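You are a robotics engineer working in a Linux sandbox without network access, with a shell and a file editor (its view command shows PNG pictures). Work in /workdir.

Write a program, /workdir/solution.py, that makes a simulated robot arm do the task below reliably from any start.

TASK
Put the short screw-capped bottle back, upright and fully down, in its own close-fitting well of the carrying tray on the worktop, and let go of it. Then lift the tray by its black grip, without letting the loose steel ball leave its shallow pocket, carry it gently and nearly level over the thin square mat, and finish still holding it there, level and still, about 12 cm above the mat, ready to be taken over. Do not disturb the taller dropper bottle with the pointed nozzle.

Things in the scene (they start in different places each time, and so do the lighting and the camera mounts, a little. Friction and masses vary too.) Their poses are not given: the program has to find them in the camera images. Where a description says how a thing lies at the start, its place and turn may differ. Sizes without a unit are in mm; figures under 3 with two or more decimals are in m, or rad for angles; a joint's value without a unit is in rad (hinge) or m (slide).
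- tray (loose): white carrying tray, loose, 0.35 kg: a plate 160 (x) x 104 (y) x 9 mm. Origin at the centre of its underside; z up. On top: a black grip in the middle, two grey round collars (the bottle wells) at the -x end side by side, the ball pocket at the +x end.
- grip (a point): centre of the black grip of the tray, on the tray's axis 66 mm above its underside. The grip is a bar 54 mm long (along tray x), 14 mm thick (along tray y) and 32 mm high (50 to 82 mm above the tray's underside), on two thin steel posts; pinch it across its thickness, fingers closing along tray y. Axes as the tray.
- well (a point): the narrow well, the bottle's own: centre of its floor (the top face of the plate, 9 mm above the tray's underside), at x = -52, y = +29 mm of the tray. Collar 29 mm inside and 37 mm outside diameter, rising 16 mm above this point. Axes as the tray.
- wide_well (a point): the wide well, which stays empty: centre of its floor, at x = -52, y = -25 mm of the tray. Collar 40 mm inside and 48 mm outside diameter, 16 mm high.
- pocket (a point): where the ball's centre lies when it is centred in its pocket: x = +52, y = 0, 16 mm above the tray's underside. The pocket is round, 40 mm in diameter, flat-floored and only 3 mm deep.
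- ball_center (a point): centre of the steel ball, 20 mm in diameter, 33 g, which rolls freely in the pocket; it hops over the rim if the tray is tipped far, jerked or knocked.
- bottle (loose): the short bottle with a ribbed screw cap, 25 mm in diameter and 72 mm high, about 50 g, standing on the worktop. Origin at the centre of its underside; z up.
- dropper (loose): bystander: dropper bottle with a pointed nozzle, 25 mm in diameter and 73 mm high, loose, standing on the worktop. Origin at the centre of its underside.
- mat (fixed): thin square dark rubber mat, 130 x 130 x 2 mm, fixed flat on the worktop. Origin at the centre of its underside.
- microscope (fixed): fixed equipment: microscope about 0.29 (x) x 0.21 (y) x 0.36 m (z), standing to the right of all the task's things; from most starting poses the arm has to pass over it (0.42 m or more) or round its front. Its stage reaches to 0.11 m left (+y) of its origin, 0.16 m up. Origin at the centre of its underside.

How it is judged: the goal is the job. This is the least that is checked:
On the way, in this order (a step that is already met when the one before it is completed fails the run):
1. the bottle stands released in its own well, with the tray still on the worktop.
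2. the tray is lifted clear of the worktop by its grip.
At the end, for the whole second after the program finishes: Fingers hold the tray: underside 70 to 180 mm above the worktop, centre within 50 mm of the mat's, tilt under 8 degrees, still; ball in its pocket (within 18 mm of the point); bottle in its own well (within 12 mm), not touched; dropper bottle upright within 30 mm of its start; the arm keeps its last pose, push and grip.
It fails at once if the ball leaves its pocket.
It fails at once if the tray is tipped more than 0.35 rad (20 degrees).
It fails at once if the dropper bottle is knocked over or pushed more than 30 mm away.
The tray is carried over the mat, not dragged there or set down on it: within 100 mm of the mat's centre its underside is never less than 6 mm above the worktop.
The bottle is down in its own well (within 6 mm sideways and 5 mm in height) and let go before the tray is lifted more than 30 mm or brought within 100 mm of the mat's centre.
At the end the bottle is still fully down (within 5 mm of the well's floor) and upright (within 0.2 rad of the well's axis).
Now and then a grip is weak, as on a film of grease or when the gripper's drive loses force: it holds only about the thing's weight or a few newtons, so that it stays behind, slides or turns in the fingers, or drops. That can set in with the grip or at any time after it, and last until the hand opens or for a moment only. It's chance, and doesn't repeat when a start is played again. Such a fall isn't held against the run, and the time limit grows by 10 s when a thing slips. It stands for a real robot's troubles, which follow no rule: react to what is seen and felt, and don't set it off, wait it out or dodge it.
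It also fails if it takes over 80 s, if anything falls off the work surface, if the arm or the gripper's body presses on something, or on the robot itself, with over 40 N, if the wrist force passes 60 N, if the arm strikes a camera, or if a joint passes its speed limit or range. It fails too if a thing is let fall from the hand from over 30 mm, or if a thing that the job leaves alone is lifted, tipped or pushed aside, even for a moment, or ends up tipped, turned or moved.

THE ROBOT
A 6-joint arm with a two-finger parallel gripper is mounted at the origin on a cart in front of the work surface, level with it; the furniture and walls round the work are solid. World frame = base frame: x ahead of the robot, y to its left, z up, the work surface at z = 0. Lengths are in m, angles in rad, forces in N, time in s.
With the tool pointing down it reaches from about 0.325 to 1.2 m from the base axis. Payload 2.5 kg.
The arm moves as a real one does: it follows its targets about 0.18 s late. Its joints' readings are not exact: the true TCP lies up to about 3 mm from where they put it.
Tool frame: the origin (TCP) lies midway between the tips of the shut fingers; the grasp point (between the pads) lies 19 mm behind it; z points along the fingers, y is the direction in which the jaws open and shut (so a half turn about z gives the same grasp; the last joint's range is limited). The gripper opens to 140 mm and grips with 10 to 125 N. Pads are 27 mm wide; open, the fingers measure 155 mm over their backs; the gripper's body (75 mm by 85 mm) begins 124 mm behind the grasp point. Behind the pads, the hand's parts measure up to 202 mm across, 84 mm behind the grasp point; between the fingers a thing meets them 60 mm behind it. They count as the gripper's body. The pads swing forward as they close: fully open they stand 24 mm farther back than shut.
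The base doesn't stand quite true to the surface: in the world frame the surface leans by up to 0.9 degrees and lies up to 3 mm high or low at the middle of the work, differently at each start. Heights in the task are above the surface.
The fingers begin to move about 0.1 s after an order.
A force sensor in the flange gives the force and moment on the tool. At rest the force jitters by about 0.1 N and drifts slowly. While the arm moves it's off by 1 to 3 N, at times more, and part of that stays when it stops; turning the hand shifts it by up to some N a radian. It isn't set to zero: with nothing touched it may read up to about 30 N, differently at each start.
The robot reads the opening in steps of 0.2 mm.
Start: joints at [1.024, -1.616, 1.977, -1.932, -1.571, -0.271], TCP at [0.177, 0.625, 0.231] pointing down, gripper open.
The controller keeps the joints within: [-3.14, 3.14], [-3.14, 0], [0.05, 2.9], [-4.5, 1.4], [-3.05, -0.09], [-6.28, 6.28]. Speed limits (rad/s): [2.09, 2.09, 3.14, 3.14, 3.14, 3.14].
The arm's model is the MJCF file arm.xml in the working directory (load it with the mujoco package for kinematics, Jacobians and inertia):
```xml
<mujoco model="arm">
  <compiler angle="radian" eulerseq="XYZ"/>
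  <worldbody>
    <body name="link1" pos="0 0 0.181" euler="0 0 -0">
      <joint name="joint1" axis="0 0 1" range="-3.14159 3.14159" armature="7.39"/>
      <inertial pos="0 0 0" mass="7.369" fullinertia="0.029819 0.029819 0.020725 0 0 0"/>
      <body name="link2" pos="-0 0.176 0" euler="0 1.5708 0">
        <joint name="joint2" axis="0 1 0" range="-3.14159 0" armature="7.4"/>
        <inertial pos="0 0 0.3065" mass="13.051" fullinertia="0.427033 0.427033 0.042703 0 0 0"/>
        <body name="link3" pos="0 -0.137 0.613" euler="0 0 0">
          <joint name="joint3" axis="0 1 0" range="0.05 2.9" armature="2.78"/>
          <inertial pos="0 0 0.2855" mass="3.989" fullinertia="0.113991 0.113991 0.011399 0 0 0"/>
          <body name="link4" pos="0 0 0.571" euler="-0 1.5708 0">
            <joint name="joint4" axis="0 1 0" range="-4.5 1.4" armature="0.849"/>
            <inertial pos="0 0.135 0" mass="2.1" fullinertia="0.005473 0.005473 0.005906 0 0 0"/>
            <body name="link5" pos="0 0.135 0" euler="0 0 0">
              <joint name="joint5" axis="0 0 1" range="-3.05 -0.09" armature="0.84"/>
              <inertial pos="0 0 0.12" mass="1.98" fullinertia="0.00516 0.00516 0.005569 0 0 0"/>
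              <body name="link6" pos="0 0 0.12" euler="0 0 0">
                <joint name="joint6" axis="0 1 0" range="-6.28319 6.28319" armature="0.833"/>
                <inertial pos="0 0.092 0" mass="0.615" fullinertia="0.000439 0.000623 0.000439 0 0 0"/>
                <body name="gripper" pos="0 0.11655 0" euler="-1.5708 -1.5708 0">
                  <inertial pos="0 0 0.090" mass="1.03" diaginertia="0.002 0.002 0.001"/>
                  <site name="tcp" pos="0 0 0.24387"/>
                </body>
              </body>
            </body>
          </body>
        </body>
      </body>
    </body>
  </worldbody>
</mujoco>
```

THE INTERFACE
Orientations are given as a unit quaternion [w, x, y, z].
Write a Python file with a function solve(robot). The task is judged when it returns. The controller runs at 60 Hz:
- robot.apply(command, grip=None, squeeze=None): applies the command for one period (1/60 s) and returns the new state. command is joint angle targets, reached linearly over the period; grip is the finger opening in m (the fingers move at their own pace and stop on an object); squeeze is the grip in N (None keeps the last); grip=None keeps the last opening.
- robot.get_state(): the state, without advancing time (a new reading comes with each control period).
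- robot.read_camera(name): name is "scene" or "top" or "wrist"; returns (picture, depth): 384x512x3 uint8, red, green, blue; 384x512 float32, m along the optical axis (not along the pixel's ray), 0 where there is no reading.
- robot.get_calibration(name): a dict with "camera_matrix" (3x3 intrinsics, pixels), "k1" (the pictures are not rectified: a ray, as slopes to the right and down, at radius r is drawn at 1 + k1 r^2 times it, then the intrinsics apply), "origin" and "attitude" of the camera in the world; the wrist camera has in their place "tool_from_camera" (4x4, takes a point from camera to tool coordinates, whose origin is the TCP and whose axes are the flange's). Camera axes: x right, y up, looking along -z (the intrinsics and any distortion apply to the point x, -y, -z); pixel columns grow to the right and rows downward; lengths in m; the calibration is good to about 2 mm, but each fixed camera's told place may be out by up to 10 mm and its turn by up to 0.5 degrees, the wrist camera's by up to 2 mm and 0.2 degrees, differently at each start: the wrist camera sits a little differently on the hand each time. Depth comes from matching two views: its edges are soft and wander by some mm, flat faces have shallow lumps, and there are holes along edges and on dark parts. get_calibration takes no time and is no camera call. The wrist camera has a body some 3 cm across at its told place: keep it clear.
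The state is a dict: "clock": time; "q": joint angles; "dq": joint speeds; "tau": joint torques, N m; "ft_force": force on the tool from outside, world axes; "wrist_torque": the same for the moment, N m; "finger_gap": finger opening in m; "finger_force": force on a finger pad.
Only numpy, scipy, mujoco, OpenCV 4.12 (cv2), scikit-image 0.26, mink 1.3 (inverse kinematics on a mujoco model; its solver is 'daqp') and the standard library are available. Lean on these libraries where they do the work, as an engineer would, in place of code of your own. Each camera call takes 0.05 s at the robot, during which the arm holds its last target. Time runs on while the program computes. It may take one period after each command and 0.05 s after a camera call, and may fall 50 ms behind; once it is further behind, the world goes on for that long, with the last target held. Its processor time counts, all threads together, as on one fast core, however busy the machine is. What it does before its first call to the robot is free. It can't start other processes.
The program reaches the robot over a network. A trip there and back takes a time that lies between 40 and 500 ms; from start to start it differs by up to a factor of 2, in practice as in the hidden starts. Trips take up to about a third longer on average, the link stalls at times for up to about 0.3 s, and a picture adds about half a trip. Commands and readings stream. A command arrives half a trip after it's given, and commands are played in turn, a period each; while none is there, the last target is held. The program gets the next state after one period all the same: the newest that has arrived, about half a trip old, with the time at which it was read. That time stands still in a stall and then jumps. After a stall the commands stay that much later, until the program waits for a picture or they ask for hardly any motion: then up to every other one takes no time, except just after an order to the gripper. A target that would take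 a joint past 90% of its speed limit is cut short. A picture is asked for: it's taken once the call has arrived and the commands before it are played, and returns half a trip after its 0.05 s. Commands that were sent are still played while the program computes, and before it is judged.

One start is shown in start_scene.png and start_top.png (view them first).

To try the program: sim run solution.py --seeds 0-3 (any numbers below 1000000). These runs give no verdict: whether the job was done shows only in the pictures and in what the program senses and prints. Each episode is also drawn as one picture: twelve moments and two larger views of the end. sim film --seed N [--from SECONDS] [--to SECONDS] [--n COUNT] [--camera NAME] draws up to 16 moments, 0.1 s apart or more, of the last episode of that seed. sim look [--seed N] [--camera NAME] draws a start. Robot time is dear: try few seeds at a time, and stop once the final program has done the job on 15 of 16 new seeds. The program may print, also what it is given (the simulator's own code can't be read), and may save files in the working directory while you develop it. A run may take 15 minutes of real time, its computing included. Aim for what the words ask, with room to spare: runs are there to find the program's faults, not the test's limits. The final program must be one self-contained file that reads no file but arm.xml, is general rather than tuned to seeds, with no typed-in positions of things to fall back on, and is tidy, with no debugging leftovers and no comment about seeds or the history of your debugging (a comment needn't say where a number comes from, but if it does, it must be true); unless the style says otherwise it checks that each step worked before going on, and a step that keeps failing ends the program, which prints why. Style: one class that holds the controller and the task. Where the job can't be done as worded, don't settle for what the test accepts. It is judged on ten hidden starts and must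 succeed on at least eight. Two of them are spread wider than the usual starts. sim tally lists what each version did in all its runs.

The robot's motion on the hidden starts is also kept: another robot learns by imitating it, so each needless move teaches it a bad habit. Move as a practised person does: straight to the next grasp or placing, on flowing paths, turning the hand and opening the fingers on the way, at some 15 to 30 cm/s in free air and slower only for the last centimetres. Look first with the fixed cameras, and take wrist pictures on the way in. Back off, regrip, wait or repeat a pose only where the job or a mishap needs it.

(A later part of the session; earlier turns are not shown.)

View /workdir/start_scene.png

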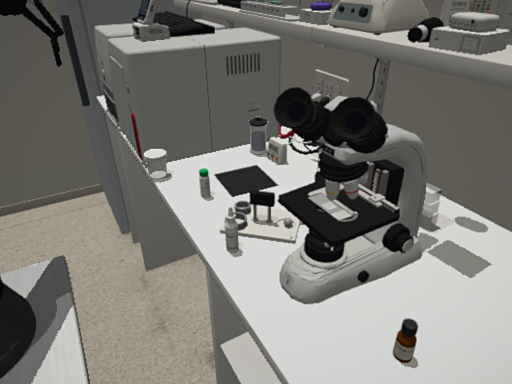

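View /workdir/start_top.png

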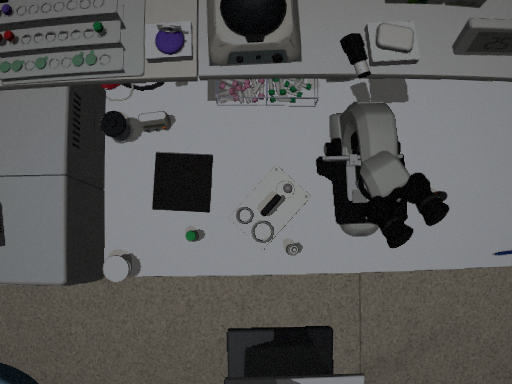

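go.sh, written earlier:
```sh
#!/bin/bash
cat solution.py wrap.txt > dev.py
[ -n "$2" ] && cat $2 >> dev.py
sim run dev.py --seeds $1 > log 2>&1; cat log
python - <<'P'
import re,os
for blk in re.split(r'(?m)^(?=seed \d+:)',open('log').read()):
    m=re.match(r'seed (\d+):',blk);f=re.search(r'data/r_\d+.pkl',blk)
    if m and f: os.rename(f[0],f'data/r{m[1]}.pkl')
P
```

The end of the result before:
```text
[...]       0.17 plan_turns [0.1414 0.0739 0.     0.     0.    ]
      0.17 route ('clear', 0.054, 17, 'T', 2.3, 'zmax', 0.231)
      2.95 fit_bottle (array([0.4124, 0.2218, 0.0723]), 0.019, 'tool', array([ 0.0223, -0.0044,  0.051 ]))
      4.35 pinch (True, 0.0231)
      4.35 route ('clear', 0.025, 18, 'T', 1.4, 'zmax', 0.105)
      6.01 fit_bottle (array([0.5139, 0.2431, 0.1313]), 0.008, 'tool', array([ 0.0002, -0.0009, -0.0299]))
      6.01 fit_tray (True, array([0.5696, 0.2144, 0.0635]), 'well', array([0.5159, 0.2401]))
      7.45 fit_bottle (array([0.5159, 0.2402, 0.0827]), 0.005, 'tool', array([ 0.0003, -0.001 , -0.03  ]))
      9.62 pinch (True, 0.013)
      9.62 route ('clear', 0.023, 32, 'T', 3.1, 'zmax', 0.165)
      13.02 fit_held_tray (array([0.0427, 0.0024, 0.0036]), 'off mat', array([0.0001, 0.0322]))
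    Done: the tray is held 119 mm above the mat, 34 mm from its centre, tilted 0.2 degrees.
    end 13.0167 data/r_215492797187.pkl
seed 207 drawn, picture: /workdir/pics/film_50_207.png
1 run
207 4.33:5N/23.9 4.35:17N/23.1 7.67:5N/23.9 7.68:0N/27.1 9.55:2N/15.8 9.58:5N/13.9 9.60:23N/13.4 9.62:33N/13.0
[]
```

```bash
cd /workdir; sim run solution.py --seeds 208-215 | grep -v "drawn"; python - <<'E'
import cv2,numpy as np,glob
f=lambda s:sorted(glob.glob(f'pics/film_*_{s}.png'))[0]
for k,a in enumerate((200,208)):
    t=[]
    for s in range(a,a+8):
        im=cv2.imread(f(s));o=np.hstack([im[675:,:600],cv2.resize(im[450:675,900:][20:170,60:210],(450,450),interpolation=cv2.INTER_CUBIC)]);cv2.putText(o,str(s),(10,50),0,1,(0,0,255),2);t.append(cv2.resize(o,None,fx=.85,fy=.85))
    cv2.imwrite(f'pics/end{k}.png',np.vstack([np.hstack(t[i:i+2]) for i in (0,2,4,6)]))
E
```

View /workdir/pics/end0.png

View /workdir/pics/end1.png

```text
seed 208: ran (14.63 s, 0.33 s of it while the program computed)
  peaks (forces smoothed over 0.04 s; joint_speed as a share of its limit): {'wrist_N': 5.56, 'joint_speed': 0.28}
  printed:
    Done: the tray is held 120 mm above the mat, 1 mm from its centre, tilted 0.3 degrees.
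seed 209: ran (14.5 s, 0.31 s of it while the program computed)
  peaks (forces smoothed over 0.04 s; joint_speed as a share of its limit): {'wrist_N': 4.89, 'joint_speed': 0.29}
  printed:
    Done: the tray is held 121 mm above the mat, 1 mm from its centre, tilted 0.2 degrees.
seed 210: ran (15.41 s, 0.32 s of it while the program computed)
  peaks (forces smoothed over 0.04 s; joint_speed as a share of its limit): {'wrist_N': 5.14, 'joint_speed': 0.29}
  printed:
    Done: the tray is held 119 mm above the mat, 1 mm from its centre, tilted 0.2 degrees.
seed 211: ran (16.99 s, 0.42 s of it while the program computed)
  peaks (forces smoothed over 0.04 s; joint_speed as a share of its limit): {'wrist_N': 4.37, 'joint_speed': 0.41}
  printed:
    The grip on the tray has given way.
    Done: the tray is held 120 mm above the mat, 0 mm from its centre, tilted 0.1 degrees.
seed 212: ran (21.83 s, 0.28 s of it while the program computed)
  peaks (forces smoothed over 0.04 s; joint_speed as a share of its limit): {'wrist_N': 32.45, 'joint_speed': 0.54}
  printed:
    The grip on the bottle has given way.
    The tray is not held safely; gripping it anew.
    Done: the tray is held 119 mm above the mat, 14 mm from its centre, tilted 0.2 degrees.
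seed 213: ran (15.47 s, 0.25 s of it while the program computed)
  peaks (forces smoothed over 0.04 s; joint_speed as a share of its limit): {'wrist_N': 5.62, 'joint_speed': 0.32}
  printed:
    Done: the tray is held 119 mm above the mat, 13 mm from its centre, tilted 0.1 degrees.
seed 214: ran (15.82 s, 0.31 s of it while the program computed)
  peaks (forces smoothed over 0.04 s; joint_speed as a share of its limit): {'wrist_N': 5.58, 'joint_speed': 0.32}
  printed:
    Done: the tray is held 118 mm above the mat, 2 mm from its centre, tilted 0.2 degrees.
seed 215: ran (16.28 s, 0.28 s of it while the program computed)
  peaks (forces smoothed over 0.04 s; joint_speed as a share of its limit): {'wrist_N': 4.38, 'joint_speed': 0.4}
  printed:
    Done: the tray is held 119 mm above the mat, 13 mm from its centre, tilted 0.2 degrees.
8 run
```

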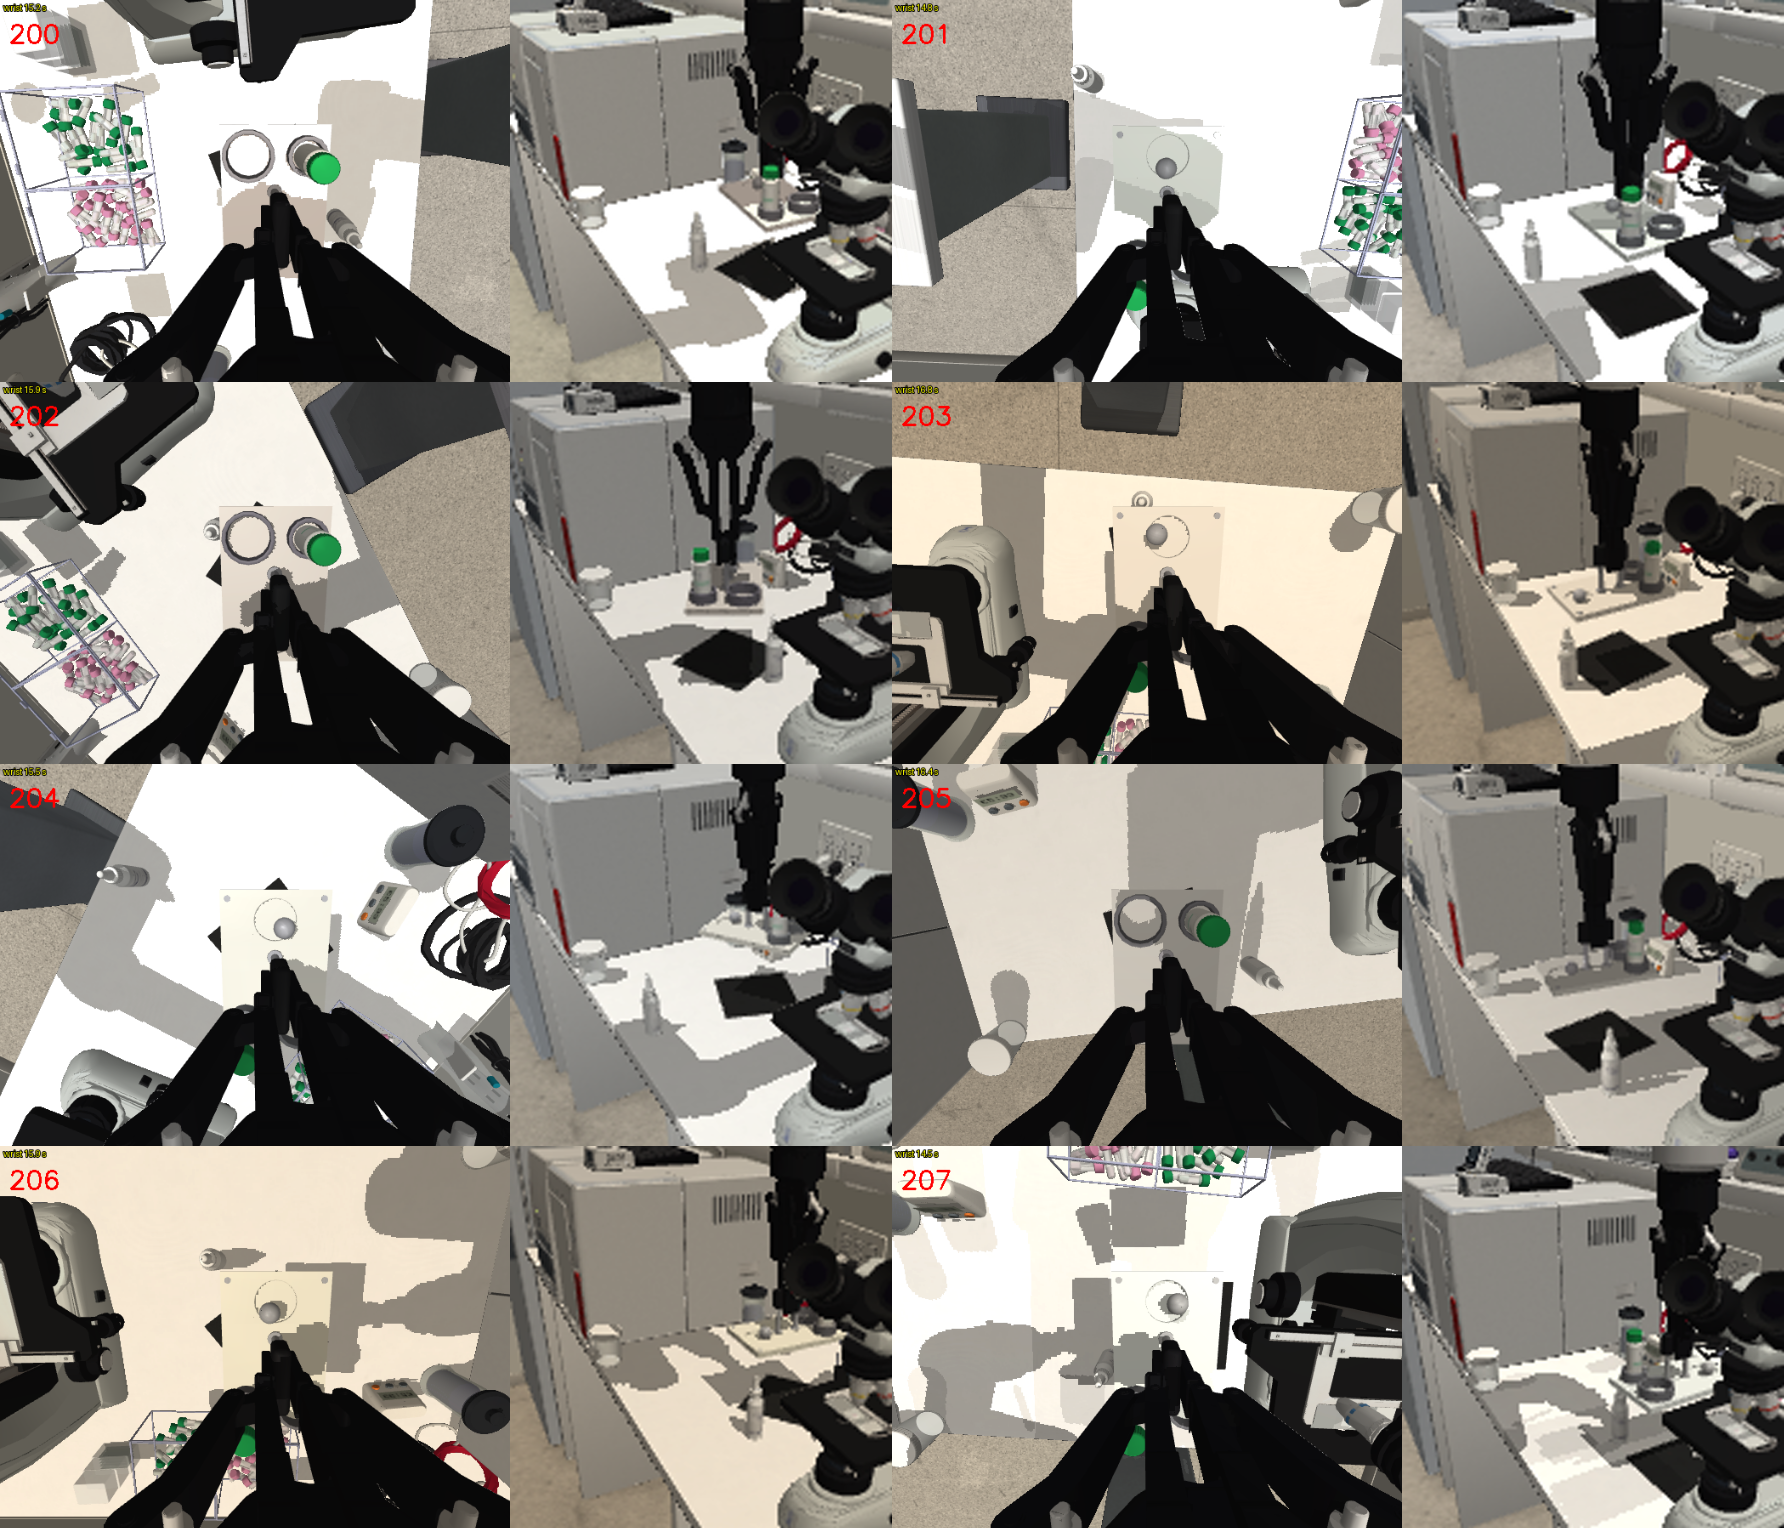

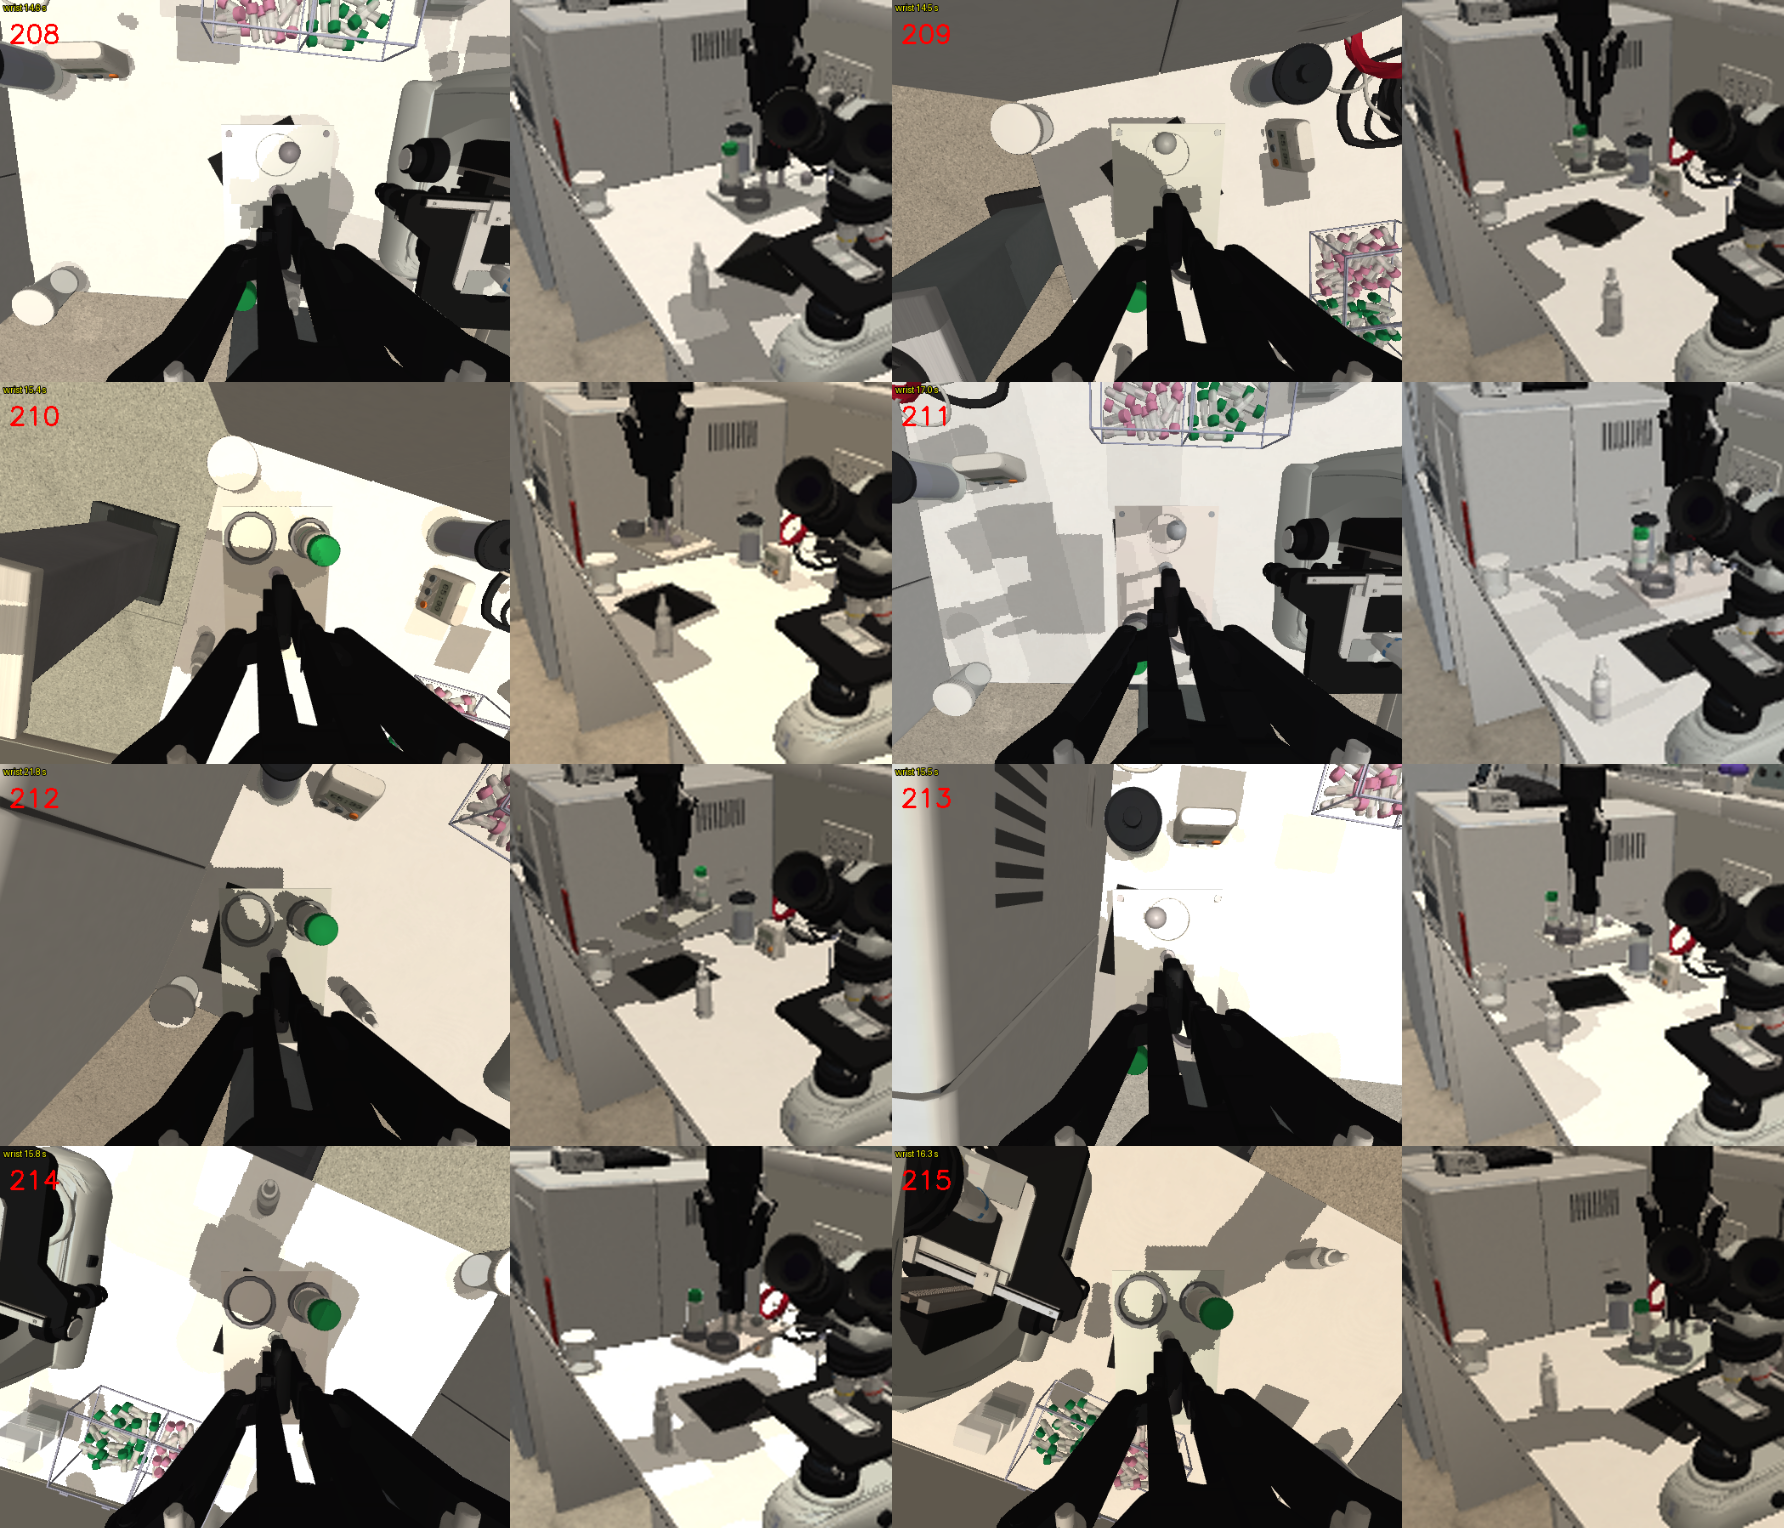

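```bash
cd /workdir; sim film --seed 212 --from 4.5 --to 18 --n 16 --camera wrist; sim film --seed 212 --from 4.5 --to 18 --n 16; sim tally solution.py
```

```text
picture: /workdir/pics/part_2_212.png
picture: /workdir/pics/part_3_212.png
versions 1-5: 21 runs
version 6, dev.py: 6 runs, on seeds 2-7; peak wrist force 7 N, highest fall 1 mm, largest shift of a thing to be left alone 0 mm
version 7, dev.py: 2 runs, on seeds 8-9; peak wrist force 32 N, highest fall 46 mm, largest shift of a thing to be left alone 0 mm
version 8, dev.py: 1 runs, on seeds 10; peak wrist force 30 N, highest fall 48 mm, largest shift of a thing to be left alone 0 mm
version 9, dev.py: 1 runs, on seeds 11; peak wrist force 5 N, highest fall 0 mm, largest shift of a thing to be left alone 0 mm
version 10, dev.py: 1 runs, on seeds 12; peak wrist force 6 N, highest fall 0 mm, largest shift of a thing to be left alone 0 mm
version 11, dev.py: 1 runs, on seeds 4; peak wrist force 1 N, highest fall 0 mm, largest shift of a thing to be left alone 0 mm
version 12, dev.py: 5 runs, on seeds 104,107,132,177-178; peak wrist force 12 N, highest fall 0 mm, largest shift of a thing to be left alone 0 mm
version 13, dev.py: 1 runs, on seeds 13; peak wrist force 5 N, highest fall 0 mm, largest shift of a thing to be left alone 0 mm
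version 14, dev.py: 1 runs, on seeds 14; peak wrist force 6 N, highest fall 0 mm, largest shift of a thing to be left alone 0 mm
version 15, dev.py: 1 runs, on seeds 15; peak wrist force 6 N, highest fall 0 mm, largest shift of a thing to be left alone 0 mm
version 16, solution.py as it stands: 16 runs, on seeds 200-215; peak wrist force 36 N, highest fall 0 mm, largest shift of a thing to be left alone 0 mm
version 17, dev.py: 1 runs, on seeds 207; peak wrist force 4 N, highest fall 0 mm, largest shift of a thing to be left alone 0 mm
```

View /workdir/pics/part_2_212.png

View /workdir/pics/part_3_212.png

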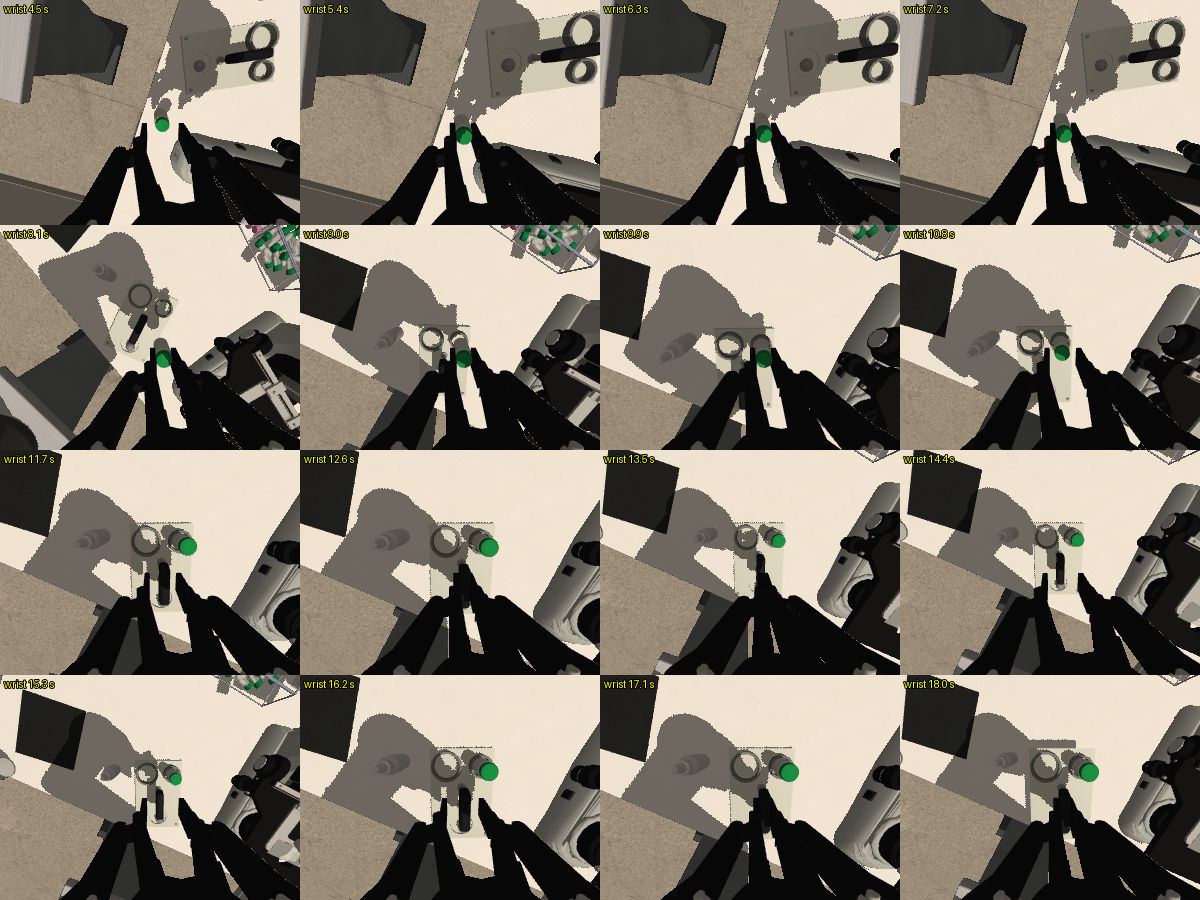

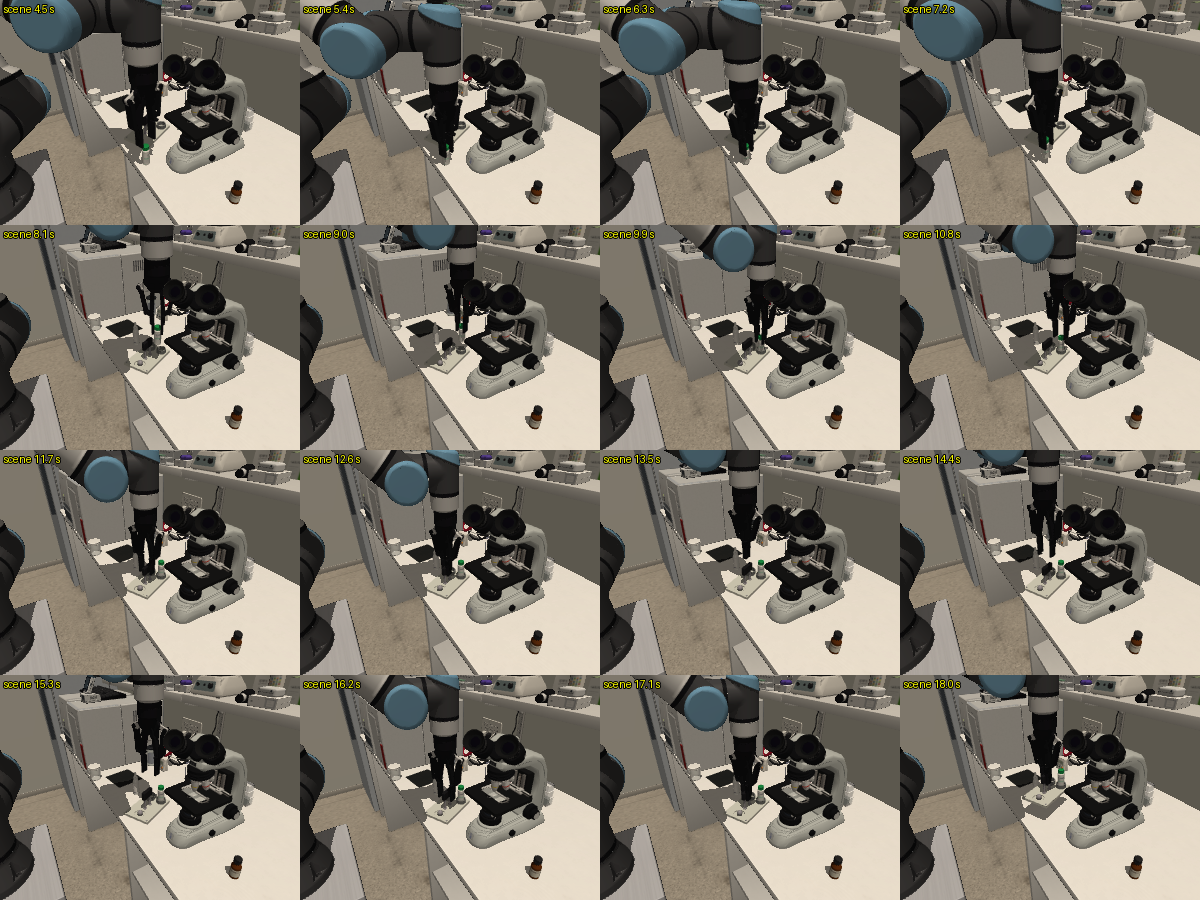

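```bash
cd /workdir; rm -rf data looks __pycache__ R.npy R2.npy log h?.txt hook_*.txt wrap.txt go.sh dev.py ana.py ex.py frc.py grab.py lib.py mc.py off.py per.py v.py; ls; sim tally solution.py | grep "as it stands"; grep -n -i -E "seed|debug|pickle|open\(" solution.py
```

```text
arm.xml
pics
solution.py
start_scene.png
start_top.png
version 16, solution.py as it stands: 16 runs, on seeds 200-215; peak wrist force 36 N, highest fall 0 mm, largest shift of a thing to be left alone 0 mm
```

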